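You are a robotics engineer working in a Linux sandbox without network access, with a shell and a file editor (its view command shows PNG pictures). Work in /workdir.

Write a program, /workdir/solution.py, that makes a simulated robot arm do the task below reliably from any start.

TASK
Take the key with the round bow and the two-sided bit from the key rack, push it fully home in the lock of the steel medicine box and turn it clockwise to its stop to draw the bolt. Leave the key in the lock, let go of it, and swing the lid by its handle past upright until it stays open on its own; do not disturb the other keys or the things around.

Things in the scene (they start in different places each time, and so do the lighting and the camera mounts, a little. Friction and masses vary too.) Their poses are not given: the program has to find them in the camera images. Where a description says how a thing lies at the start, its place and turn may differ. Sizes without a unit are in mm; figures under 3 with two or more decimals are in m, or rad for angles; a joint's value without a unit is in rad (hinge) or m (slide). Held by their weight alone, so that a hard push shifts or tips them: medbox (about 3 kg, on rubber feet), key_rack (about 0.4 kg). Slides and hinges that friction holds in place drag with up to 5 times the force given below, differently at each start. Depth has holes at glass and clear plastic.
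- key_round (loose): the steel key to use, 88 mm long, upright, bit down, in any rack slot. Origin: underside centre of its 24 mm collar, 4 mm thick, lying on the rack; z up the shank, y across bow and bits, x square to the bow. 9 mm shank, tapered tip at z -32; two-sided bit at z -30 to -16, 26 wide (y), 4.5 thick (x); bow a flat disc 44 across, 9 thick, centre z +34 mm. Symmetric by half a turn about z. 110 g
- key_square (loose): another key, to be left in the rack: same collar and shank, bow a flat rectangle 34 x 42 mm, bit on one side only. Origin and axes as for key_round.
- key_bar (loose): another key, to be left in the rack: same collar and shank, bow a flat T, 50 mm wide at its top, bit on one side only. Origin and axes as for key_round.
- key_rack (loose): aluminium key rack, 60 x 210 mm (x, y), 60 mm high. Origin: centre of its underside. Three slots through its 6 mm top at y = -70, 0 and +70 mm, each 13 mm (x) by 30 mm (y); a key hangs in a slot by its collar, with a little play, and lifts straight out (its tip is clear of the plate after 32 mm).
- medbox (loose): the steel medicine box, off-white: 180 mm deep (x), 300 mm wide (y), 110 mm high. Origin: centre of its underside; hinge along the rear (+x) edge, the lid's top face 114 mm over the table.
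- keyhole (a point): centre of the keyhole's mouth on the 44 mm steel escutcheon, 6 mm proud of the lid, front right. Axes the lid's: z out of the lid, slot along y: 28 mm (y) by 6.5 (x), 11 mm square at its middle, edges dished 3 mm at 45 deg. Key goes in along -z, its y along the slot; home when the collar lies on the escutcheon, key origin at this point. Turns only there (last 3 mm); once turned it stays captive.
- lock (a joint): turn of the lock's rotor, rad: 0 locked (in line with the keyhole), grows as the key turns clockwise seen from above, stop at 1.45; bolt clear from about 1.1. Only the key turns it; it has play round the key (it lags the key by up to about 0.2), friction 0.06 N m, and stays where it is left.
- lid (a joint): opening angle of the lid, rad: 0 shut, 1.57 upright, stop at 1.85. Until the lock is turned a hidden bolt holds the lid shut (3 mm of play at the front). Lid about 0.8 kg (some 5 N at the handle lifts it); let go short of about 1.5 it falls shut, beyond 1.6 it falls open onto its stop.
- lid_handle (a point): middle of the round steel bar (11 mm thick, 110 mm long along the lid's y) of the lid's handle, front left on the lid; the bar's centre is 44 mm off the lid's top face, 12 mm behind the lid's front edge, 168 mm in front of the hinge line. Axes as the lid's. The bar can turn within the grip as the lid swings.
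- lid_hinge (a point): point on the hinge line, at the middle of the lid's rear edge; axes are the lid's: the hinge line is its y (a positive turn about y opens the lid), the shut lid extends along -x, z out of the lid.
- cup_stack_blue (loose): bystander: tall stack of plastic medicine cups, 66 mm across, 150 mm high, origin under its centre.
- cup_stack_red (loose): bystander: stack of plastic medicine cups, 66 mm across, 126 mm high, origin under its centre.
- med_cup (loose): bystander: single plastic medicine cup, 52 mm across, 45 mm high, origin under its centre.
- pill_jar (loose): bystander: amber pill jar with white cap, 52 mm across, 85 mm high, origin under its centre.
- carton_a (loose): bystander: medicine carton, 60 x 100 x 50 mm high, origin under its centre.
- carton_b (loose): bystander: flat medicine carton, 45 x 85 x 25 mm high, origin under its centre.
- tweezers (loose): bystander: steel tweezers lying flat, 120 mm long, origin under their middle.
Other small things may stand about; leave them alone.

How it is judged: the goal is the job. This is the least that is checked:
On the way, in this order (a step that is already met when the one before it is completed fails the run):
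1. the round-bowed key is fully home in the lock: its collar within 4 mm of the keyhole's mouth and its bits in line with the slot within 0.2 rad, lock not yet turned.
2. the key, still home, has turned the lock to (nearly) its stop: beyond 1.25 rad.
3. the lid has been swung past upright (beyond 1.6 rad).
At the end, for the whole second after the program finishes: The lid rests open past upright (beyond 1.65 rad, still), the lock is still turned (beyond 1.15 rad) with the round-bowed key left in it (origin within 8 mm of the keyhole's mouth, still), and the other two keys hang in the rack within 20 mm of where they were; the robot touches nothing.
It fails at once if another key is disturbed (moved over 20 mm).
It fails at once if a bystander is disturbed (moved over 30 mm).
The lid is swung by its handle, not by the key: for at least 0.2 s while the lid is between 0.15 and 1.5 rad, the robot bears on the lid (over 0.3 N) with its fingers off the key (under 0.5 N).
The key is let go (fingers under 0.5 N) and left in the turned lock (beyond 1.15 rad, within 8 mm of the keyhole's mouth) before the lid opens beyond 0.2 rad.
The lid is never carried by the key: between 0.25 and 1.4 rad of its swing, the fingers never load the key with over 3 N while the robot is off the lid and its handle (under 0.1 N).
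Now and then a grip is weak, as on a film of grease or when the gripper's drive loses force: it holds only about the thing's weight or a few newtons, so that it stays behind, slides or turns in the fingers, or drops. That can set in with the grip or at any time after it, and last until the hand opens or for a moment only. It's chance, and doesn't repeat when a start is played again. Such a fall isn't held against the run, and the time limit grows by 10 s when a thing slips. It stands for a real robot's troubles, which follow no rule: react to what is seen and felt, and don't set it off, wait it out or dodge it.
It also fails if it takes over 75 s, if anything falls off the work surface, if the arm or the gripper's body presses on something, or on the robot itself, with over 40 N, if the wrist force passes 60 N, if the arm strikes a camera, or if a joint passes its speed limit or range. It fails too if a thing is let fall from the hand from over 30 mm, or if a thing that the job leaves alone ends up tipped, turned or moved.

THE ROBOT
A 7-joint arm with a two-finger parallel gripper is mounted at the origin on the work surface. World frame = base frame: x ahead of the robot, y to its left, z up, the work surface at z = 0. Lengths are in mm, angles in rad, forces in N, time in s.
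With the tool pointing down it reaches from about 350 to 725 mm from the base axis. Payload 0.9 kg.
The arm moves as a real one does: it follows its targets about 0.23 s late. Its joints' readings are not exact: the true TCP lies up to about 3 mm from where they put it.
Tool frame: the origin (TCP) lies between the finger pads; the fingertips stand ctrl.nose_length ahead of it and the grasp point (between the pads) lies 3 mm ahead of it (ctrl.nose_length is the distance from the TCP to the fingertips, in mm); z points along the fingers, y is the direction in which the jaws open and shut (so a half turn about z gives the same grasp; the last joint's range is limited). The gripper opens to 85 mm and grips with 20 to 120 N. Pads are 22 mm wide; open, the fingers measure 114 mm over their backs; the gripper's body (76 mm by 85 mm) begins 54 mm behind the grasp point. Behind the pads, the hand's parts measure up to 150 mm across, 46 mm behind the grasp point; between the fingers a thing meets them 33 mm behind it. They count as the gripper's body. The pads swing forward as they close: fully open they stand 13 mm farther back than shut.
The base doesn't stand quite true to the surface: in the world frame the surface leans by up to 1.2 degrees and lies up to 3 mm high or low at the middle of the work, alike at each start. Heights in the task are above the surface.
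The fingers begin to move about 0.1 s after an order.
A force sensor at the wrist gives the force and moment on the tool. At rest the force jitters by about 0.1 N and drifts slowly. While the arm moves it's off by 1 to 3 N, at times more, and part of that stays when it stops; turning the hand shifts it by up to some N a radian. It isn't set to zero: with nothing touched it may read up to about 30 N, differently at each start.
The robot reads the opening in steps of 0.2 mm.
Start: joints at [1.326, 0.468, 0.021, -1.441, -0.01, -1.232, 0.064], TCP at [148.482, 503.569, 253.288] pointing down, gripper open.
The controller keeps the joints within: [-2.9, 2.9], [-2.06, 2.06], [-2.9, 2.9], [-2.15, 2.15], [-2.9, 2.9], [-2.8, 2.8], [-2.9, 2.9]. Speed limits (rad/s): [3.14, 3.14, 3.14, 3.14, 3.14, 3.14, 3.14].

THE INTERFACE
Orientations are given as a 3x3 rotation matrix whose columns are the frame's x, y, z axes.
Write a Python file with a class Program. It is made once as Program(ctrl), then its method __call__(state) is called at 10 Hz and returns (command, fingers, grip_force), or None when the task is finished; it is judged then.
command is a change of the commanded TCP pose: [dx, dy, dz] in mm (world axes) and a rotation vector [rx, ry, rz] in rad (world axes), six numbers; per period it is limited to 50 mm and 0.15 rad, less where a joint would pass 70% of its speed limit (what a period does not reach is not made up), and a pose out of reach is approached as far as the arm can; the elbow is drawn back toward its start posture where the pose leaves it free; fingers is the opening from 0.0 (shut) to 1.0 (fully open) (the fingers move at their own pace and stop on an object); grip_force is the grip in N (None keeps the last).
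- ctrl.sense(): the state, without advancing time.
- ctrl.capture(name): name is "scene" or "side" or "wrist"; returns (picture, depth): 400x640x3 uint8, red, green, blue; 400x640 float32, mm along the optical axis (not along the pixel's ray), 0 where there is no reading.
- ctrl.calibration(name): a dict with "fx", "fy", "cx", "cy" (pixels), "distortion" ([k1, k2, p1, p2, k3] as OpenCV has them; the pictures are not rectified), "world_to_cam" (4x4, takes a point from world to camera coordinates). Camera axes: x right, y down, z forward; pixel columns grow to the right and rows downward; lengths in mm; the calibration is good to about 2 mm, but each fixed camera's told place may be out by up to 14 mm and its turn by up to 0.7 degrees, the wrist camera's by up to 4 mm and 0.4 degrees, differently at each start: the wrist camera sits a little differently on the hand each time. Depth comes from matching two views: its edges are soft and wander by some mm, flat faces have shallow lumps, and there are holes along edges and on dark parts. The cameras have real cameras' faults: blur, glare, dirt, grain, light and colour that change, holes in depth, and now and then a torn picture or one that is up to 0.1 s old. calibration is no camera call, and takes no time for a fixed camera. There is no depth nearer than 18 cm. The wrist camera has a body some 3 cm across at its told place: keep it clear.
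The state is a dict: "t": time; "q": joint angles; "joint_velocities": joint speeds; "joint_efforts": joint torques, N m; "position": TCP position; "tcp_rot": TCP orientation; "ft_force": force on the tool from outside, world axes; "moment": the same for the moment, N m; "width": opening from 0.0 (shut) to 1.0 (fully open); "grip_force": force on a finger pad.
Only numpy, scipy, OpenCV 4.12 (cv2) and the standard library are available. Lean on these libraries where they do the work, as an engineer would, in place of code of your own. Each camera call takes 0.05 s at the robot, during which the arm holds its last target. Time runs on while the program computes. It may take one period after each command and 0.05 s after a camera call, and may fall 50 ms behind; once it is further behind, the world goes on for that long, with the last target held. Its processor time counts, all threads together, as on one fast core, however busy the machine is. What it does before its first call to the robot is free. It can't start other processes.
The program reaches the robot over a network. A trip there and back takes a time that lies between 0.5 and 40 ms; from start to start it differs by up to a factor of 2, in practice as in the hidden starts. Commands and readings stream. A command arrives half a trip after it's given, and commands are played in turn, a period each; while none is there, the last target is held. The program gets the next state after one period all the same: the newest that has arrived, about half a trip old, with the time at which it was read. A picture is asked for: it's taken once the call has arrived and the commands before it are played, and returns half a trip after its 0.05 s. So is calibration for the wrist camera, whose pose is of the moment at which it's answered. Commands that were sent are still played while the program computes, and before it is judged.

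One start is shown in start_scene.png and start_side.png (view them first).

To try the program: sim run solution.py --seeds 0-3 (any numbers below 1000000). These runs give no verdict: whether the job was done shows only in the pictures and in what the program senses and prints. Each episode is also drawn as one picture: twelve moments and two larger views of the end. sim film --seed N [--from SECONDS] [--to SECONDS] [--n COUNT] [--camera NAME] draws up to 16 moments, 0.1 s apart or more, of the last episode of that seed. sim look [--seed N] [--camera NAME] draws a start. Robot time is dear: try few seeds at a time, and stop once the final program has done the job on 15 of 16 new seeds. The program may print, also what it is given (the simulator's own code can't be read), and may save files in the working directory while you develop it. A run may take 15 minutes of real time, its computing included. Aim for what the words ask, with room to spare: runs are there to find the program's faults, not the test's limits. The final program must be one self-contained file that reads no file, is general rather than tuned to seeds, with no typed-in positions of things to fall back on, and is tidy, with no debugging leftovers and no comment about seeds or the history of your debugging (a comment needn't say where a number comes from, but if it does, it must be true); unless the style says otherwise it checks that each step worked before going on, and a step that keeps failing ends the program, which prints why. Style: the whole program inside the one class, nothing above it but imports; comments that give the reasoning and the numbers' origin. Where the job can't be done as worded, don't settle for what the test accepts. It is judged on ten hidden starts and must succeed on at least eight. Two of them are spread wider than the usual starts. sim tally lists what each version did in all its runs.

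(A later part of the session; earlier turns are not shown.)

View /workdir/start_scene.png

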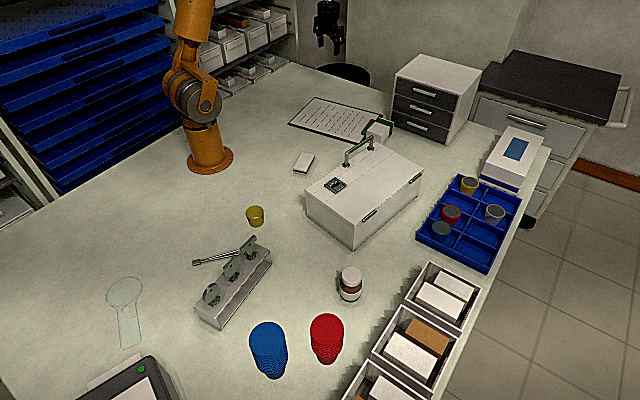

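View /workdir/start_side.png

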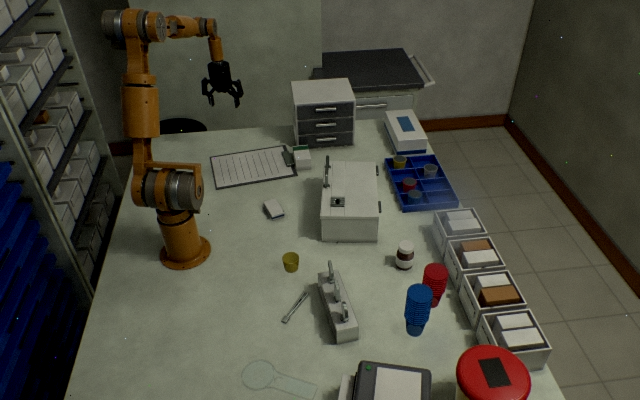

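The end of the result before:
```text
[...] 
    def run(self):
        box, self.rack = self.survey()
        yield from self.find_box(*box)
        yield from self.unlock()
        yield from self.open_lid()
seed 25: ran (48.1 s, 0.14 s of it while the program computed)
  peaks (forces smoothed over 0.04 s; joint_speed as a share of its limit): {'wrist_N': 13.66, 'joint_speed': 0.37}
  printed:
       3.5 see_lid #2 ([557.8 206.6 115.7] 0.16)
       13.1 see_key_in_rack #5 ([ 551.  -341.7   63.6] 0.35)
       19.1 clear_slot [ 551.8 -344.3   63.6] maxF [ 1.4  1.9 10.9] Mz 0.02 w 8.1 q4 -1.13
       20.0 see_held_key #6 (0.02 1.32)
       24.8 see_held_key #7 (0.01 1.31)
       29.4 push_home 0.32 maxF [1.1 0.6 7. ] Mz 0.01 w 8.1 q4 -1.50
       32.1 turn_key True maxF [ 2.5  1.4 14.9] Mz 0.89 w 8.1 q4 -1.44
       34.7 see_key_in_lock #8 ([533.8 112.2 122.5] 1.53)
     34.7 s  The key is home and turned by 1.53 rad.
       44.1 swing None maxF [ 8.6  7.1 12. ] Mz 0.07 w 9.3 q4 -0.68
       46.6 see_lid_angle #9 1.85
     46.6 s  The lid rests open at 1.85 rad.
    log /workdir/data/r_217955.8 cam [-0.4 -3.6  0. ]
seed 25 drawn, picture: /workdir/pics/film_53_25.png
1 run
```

```bash
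cd /workdir; sim run solution.py --seeds 1000-1007 | grep -v drawn
```

```text
seed 1000: ran (43.1 s, 0.14 s of it while the program computed)
  peaks (forces smoothed over 0.04 s; joint_speed as a share of its limit): {'wrist_N': 15.13, 'joint_speed': 0.37}
  printed:
     29.5 s  The key is home and turned by 1.54 rad.
     41.6 s  The lid rests open at 1.85 rad.
seed 1001: ran (44.08 s, 0.19 s of it while the program computed)
  peaks (forces smoothed over 0.04 s; joint_speed as a share of its limit): {'wrist_N': 14.21, 'joint_speed': 0.37}
  printed:
     30.4 s  The key is home and turned by 1.53 rad.
     42.6 s  The lid rests open at 1.85 rad.
seed 1002: ran (43.11 s, 0.18 s of it while the program computed)
  peaks (forces smoothed over 0.04 s; joint_speed as a share of its limit): {'wrist_N': 14.37, 'joint_speed': 0.37}
  printed:
     29.8 s  The key is home and turned by 1.54 rad.
     41.7 s  The lid rests open at 1.86 rad.
seed 1003: ran (43.54 s, 0.17 s of it while the program computed)
  peaks (forces smoothed over 0.04 s; joint_speed as a share of its limit): {'wrist_N': 13.1, 'joint_speed': 0.37}
  printed:
     29.9 s  The key is home and turned by 1.52 rad.
     42.1 s  The lid rests open at 1.85 rad.
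seed 1004: ran (43.82 s, 0.16 s of it while the program computed)
  peaks (forces smoothed over 0.04 s; joint_speed as a share of its limit): {'wrist_N': 15.1, 'joint_speed': 0.37}
  printed:
     30.5 s  The key is home and turned by 1.54 rad.
     42.4 s  The lid rests open at 1.86 rad.
seed 1005: ran (44.71 s, 0.18 s of it while the program computed)
  peaks (forces smoothed over 0.04 s; joint_speed as a share of its limit): {'wrist_N': 13.8, 'joint_speed': 0.38}
  printed:
     31.0 s  The key is home and turned by 1.53 rad.
     43.3 s  The lid rests open at 1.85 rad.
seed 1006: ran (45.73 s, 0.21 s of it while the program computed)
  peaks (forces smoothed over 0.04 s; joint_speed as a share of its limit): {'wrist_N': 14.11, 'joint_speed': 0.38}
  printed:
     32.1 s  The key is home and turned by 1.51 rad.
     44.3 s  The lid rests open at 1.85 rad.
seed 1007: ran (44.34 s, 0.3 s of it while the program computed)
  peaks (forces smoothed over 0.04 s; joint_speed as a share of its limit): {'wrist_N': 15.63, 'joint_speed': 0.37}
  printed:
     20.7 s  The key has shifted in the fingers; allowing for it.
     30.7 s  The key is home and turned by 1.53 rad.
     42.9 s  The lid rests open at 1.85 rad.
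8 run
```

```bash
cd /workdir; sim run solution.py --seeds 1008-1015 | grep -v drawn; sim film --seed 1007 --from 14.5 --to 21 --n 12 --camera wrist; python3 - <<'E'
import cv2,glob,os,numpy as np
T=[]
for s in range(1000,1016):
    im=cv2.imread(max(glob.glob(f'/workdir/pics/film_*_{s}.png'),key=os.path.getmtime))
    a=cv2.resize(im[675:,600:][40:,130:],(470,410));cv2.putText(a,str(s),(5,25),0,.8,(0,255,255),2);T.append(a)
cv2.imwrite('/workdir/m.png',np.vstack([np.hstack(T[i:i+4]) for i in range(0,16,4)]))
E
```

View /workdir/m.png

```text
seed 1008: ran (52.59 s, 0.3 s of it while the program computed)
  peaks (forces smoothed over 0.04 s; joint_speed as a share of its limit): {'wrist_N': 15.58, 'joint_speed': 0.38}
  printed:
     16.9 s  Lost the key: it left the fingers.
     38.9 s  The key is home and turned by 1.55 rad.
     51.1 s  The lid rests open at 1.85 rad.
seed 1009: ran (43.88 s, 0.22 s of it while the program computed)
  peaks (forces smoothed over 0.04 s; joint_speed as a share of its limit): {'wrist_N': 14.03, 'joint_speed': 0.37}
  printed:
     30.1 s  The key is home and turned by 1.53 rad.
     42.4 s  The lid rests open at 1.85 rad.
seed 1010: ran (44.18 s, 0.15 s of it while the program computed)
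  peaks (forces smoothed over 0.04 s; joint_speed as a share of its limit): {'wrist_N': 15.09, 'joint_speed': 0.37}
  printed:
     30.5 s  The key is home and turned by 1.53 rad.
     42.8 s  The lid rests open at 1.85 rad.
seed 1011: ran (43.88 s, 0.23 s of it while the program computed)
  peaks (forces smoothed over 0.04 s; joint_speed as a share of its limit): {'wrist_N': 16.48, 'joint_speed': 0.37}
  printed:
     30.2 s  The key is home and turned by 1.52 rad.
     42.4 s  The lid rests open at 1.84 rad.
seed 1012: ran (44.08 s, 0.18 s of it while the program computed)
  peaks (forces smoothed over 0.04 s; joint_speed as a share of its limit): {'wrist_N': 14.09, 'joint_speed': 0.37}
  printed:
     30.7 s  The key is home and turned by 1.54 rad.
     42.6 s  The lid rests open at 1.85 rad.
seed 1013: ran (44.17 s, 0.27 s of it while the program computed)
  peaks (forces smoothed over 0.04 s; joint_speed as a share of its limit): {'wrist_N': 15.18, 'joint_speed': 0.38}
  printed:
     30.5 s  The key is home and turned by 1.54 rad.
     42.8 s  The lid rests open at 1.84 rad.
seed 1014: ran (59.58 s, 0.14 s of it while the program computed)
  peaks (forces smoothed over 0.04 s; joint_speed as a share of its limit): {'wrist_N': 16.01, 'joint_speed': 0.38}
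  printed:
     17.2 s  Lost the key: it left the fingers.
     24.9 s  Lost the key: it left the fingers.
     45.8 s  The key is home and turned by 1.52 rad.
     58.1 s  The lid rests open at 1.85 rad.
seed 1015: ran (57.33 s, 0.23 s of it while the program computed)
  peaks (forces smoothed over 0.04 s; joint_speed as a share of its limit): {'wrist_N': 31.57, 'joint_speed': 0.37}
  printed:
     21.8 s  Lost the key: it slid in the fingers.
     44.0 s  The key is home and turned by 1.56 rad.
     55.9 s  The lid rests open at 1.85 rad.
8 run
picture: /workdir/pics/part_3_1007.png
```

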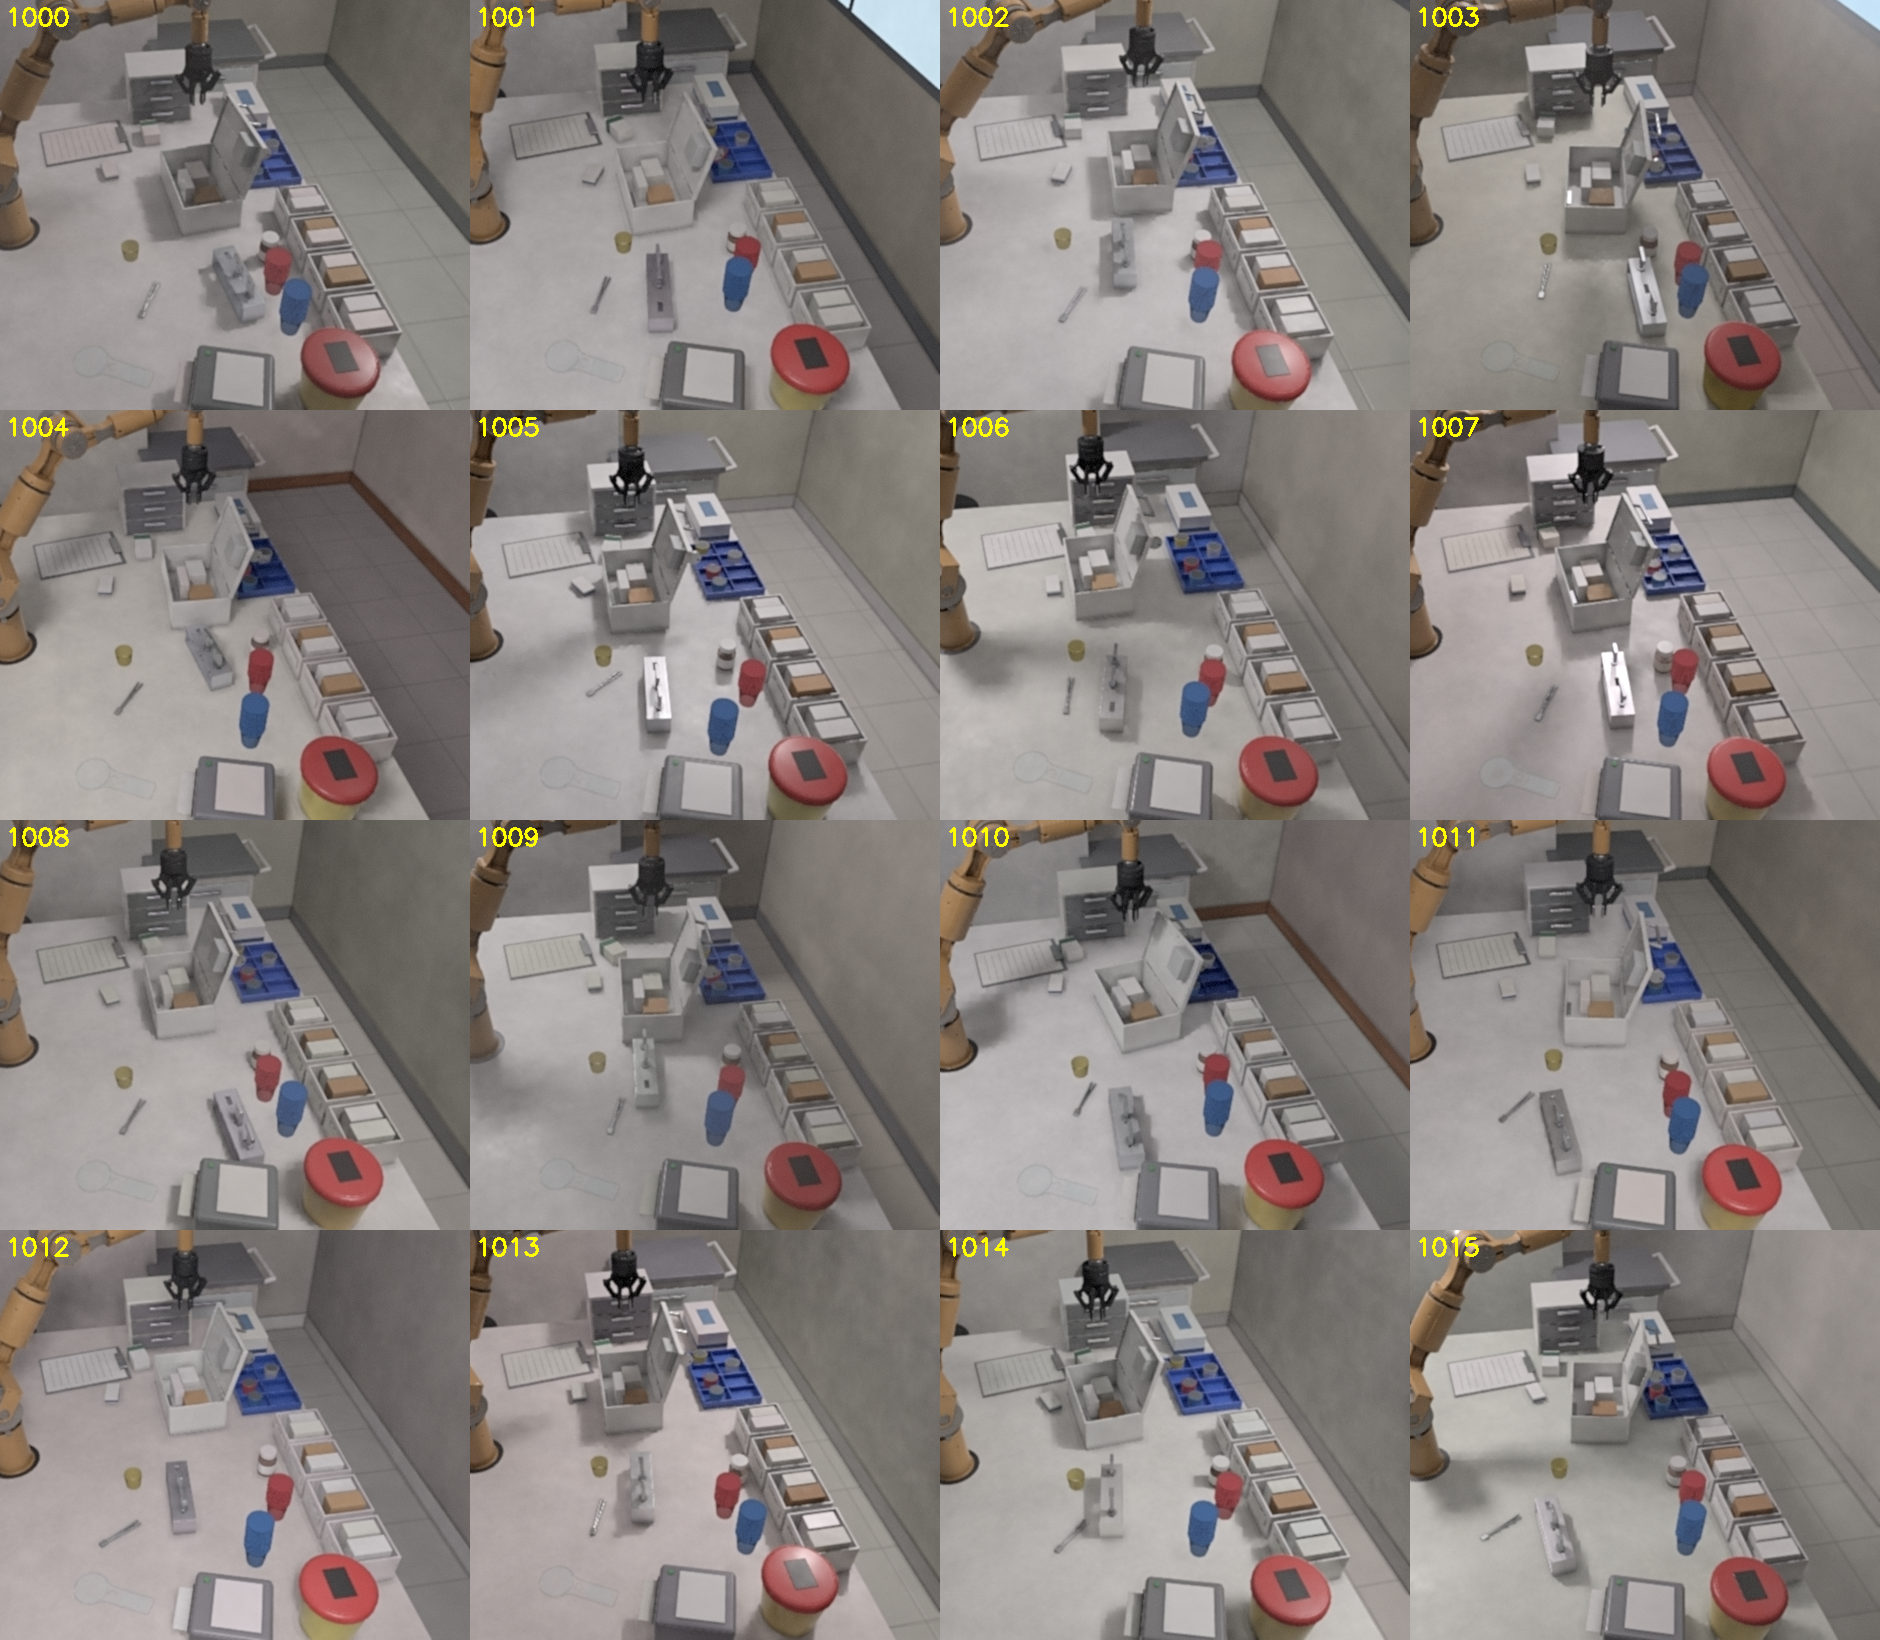

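```bash
cd /workdir; sim film --seed 1014 --from 14.6 --to 17.4 --n 8 --camera wrist; sim film --seed 1014 --from 22.2 --to 25 --n 8 --camera wrist; sim film --seed 1015 --from 15 --to 22.5 --n 16 --camera wrist; sim film --seed 1008 --from 14.6 --to 17.2 --n 8 --camera wrist; python3 - <<'E'
import cv2,glob,os,numpy as np
F=sorted(glob.glob('/workdir/pics/part_*'),key=os.path.getmtime)[-5:];print(F)
I=[cv2.imread(f) for f in F]
cv2.imwrite('/workdir/m.png',np.vstack([I[1],I[2],I[4]]));cv2.imwrite('/workdir/m2.png',np.vstack([I[3],I[0]]))
E
sim tally | tail -8
```

View /workdir/m.png

View /workdir/m2.png

```text
picture: /workdir/pics/part_4_1014.png
picture: /workdir/pics/part_5_1014.png
picture: /workdir/pics/part_6_1015.png
picture: /workdir/pics/part_7_1008.png
['/workdir/pics/part_3_1007.png', '/workdir/pics/part_4_1014.png', '/workdir/pics/part_5_1014.png', '/workdir/pics/part_6_1015.png', '/workdir/pics/part_7_1008.png']
version 7, dev.py: 2 runs, on seeds 41-42; peak wrist force 23 N, highest fall 112 mm, largest shift of a thing to be left alone 0 mm
version 8, dev.py: 2 runs, on seeds 26,41; peak wrist force 21 N, highest fall 0 mm, largest shift of a thing to be left alone 0 mm
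version 9, dev.py: 1 runs, on seeds 41; peak wrist force 18 N, highest fall 0 mm, largest shift of a thing to be left alone 0 mm
version 10, dev.py: 3 runs, on seeds 20,40,43; peak wrist force 5 N, highest fall 140 mm, largest shift of a thing to be left alone 1 mm
version 11, dev.py: 1 runs, on seeds 15; peak wrist force 15 N, highest fall 26 mm, largest shift of a thing to be left alone 2 mm
version 12, dev.py: 3 runs, on seeds 1,40,43; peak wrist force 28 N, highest fall 134 mm, largest shift of a thing to be left alone 1 mm
version 13, dev.py: 1 runs, on seeds 25; peak wrist force 14 N, highest fall 0 mm, largest shift of a thing to be left alone 0 mm
version 14, solution.py as it stands: 16 runs, on seeds 1000-1015; peak wrist force 32 N, highest fall 0 mm, largest shift of a thing to be left alone 2 mm
```

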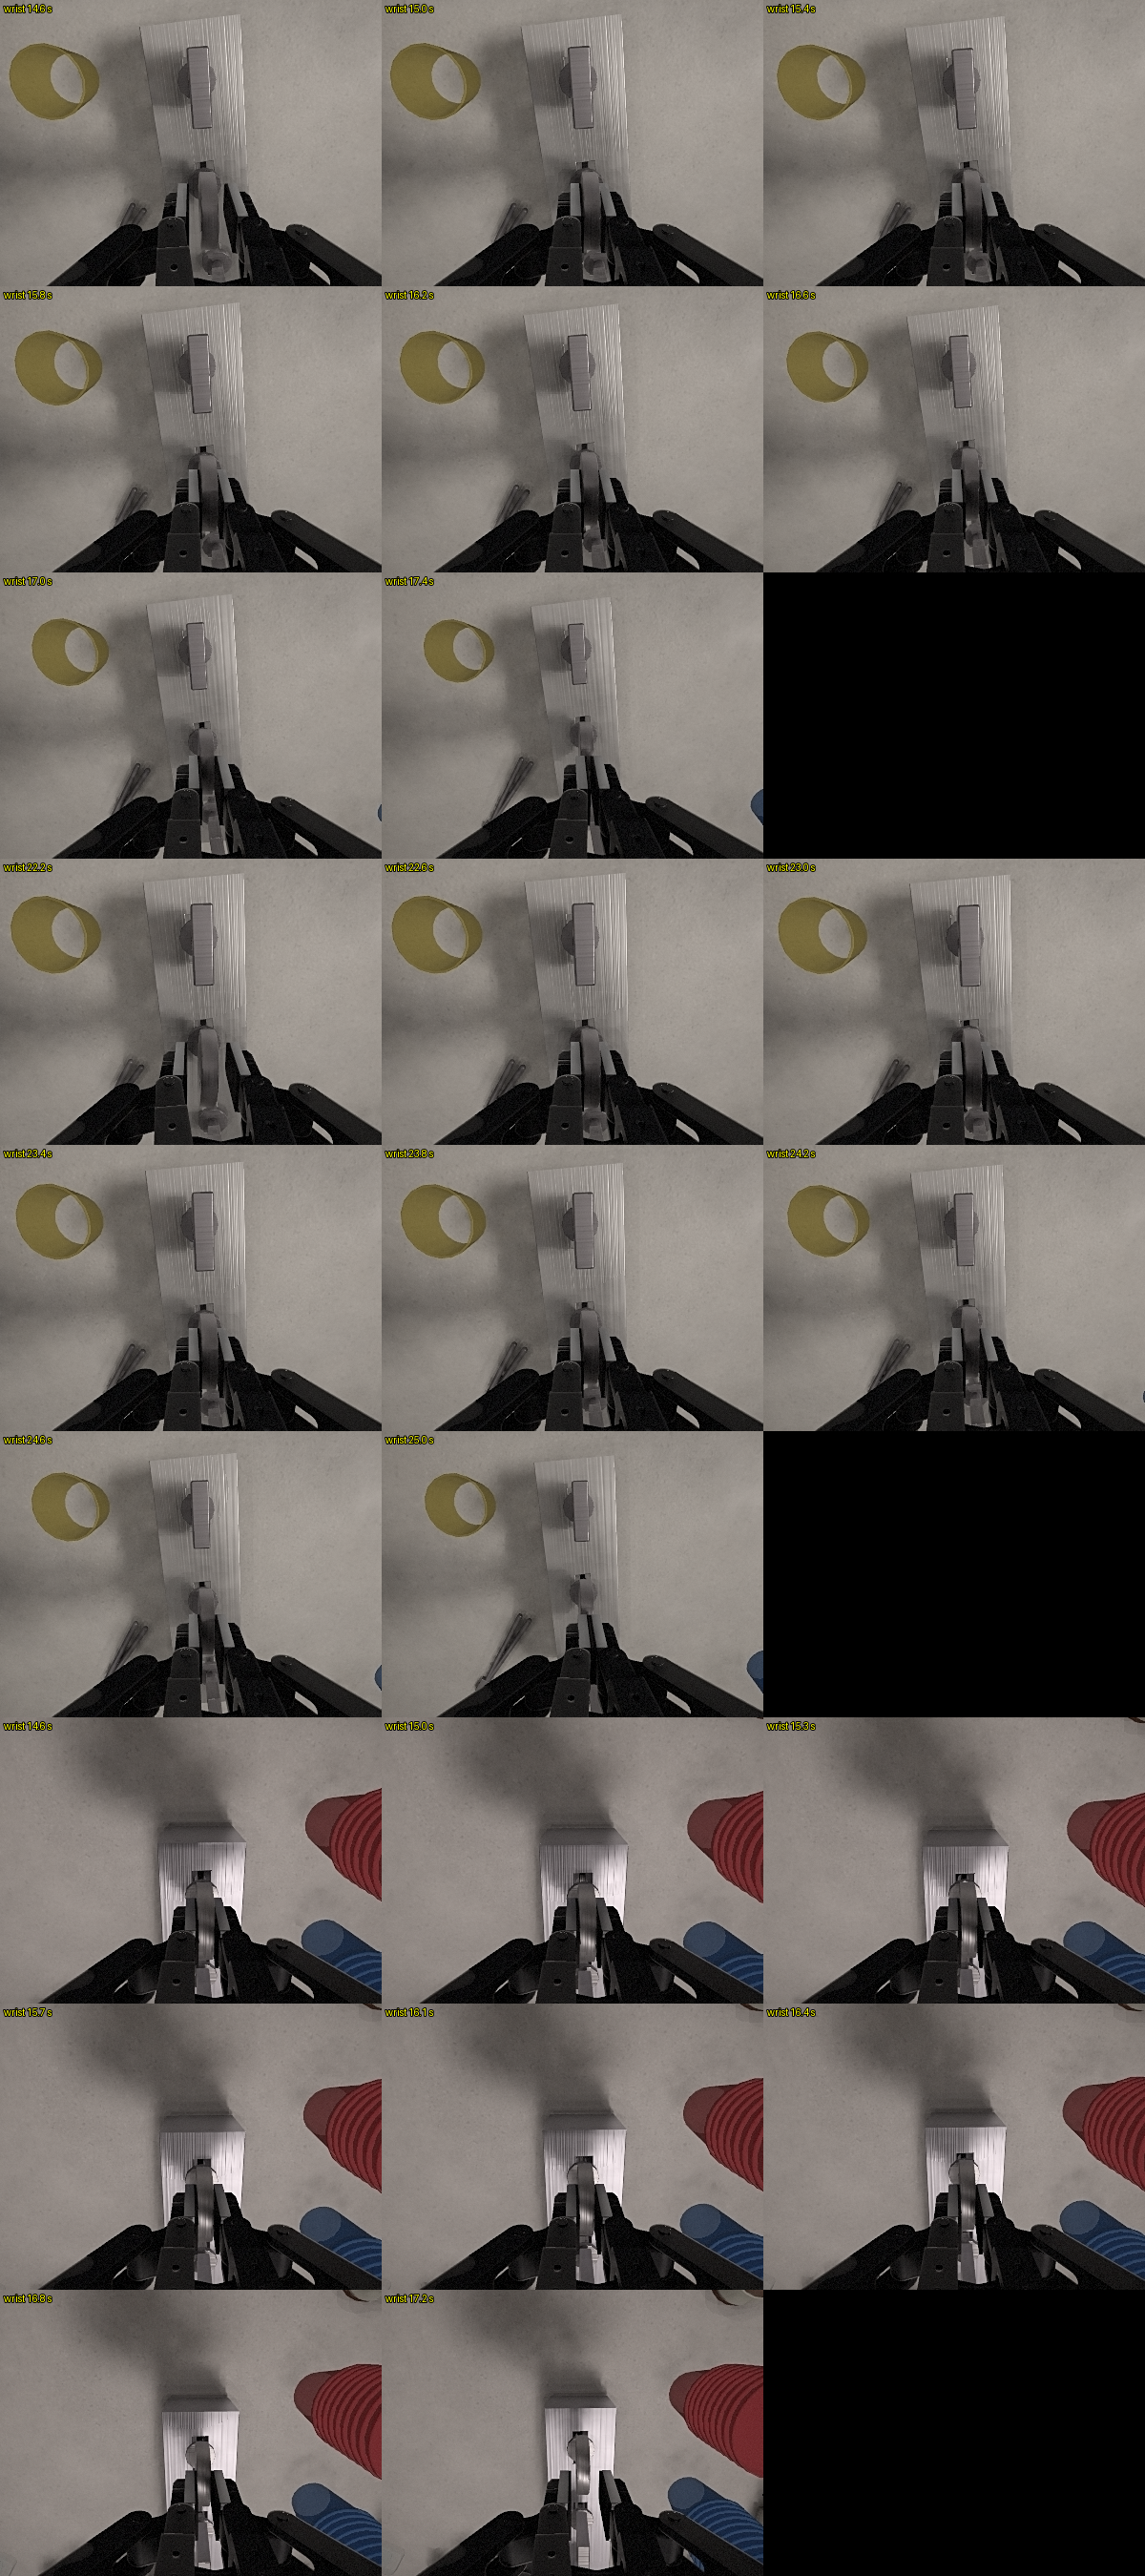

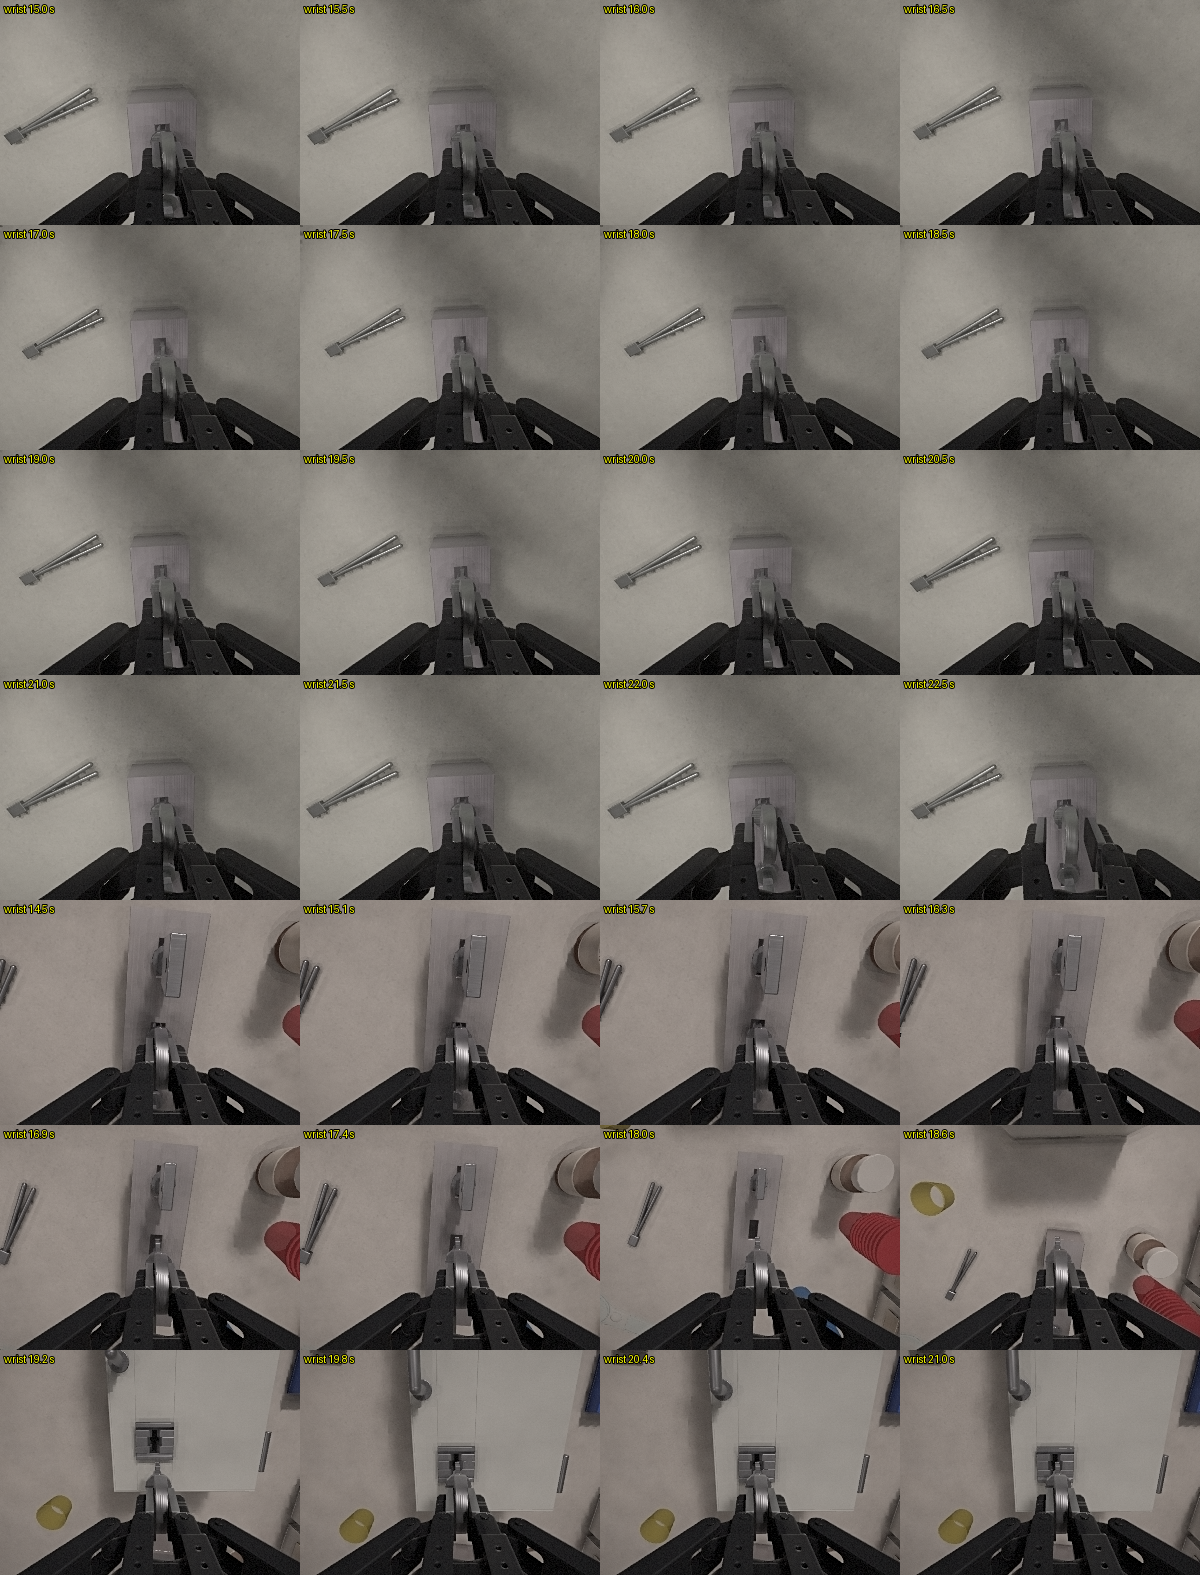

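```bash
cd /workdir; sim tally; rm -rf data __pycache__ dev* inj* probe* t1.py t2.py off*.py rep.py tr.py shots.py held.py cups.py kin.py lay.py prof.py util.py v1.py m.png m2.png a?.png b?.png; ls; grep -n -i "seed\|debug\|open(" solution.py
```

```text
versions 1-2: 3 runs
version 3, dev.py: 1 runs, on seeds 0; peak wrist force 16 N, highest fall 0 mm, largest shift of a thing to be left alone 0 mm
version 4, probe2.py: 24 runs, on seeds 10-33; peak wrist force 0 N, highest fall 0 mm, largest shift of a thing to be left alone 0 mm
version 5, dev.py: 4 runs, on seeds 1,13,21,25; peak wrist force 24 N, highest fall 9 mm, largest shift of a thing to be left alone 3 mm
version 6, dev.py: 8 runs, on seeds 15,20,25-26,40-43; peak wrist force 17 N, highest fall 0 mm, largest shift of a thing to be left alone 2 mm
version 7, dev.py: 2 runs, on seeds 41-42; peak wrist force 23 N, highest fall 112 mm, largest shift of a thing to be left alone 0 mm
version 8, dev.py: 2 runs, on seeds 26,41; peak wrist force 21 N, highest fall 0 mm, largest shift of a thing to be left alone 0 mm
version 9, dev.py: 1 runs, on seeds 41; peak wrist force 18 N, highest fall 0 mm, largest shift of a thing to be left alone 0 mm
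version 10, dev.py: 3 runs, on seeds 20,40,43; peak wrist force 5 N, highest fall 140 mm, largest shift of a thing to be left alone 1 mm
version 11, dev.py: 1 runs, on seeds 15; peak wrist force 15 N, highest fall 26 mm, largest shift of a thing to be left alone 2 mm
version 12, dev.py: 3 runs, on seeds 1,40,43; peak wrist force 28 N, highest fall 134 mm, largest shift of a thing to be left alone 1 mm
version 13, dev.py: 1 runs, on seeds 25; peak wrist force 14 N, highest fall 0 mm, largest shift of a thing to be left alone 0 mm
version 14, solution.py as it stands: 16 runs, on seeds 1000-1015; peak wrist force 32 N, highest fall 0 mm, largest shift of a thing to be left alone 2 mm
pics
solution.py
start_scene.png
start_side.png
```

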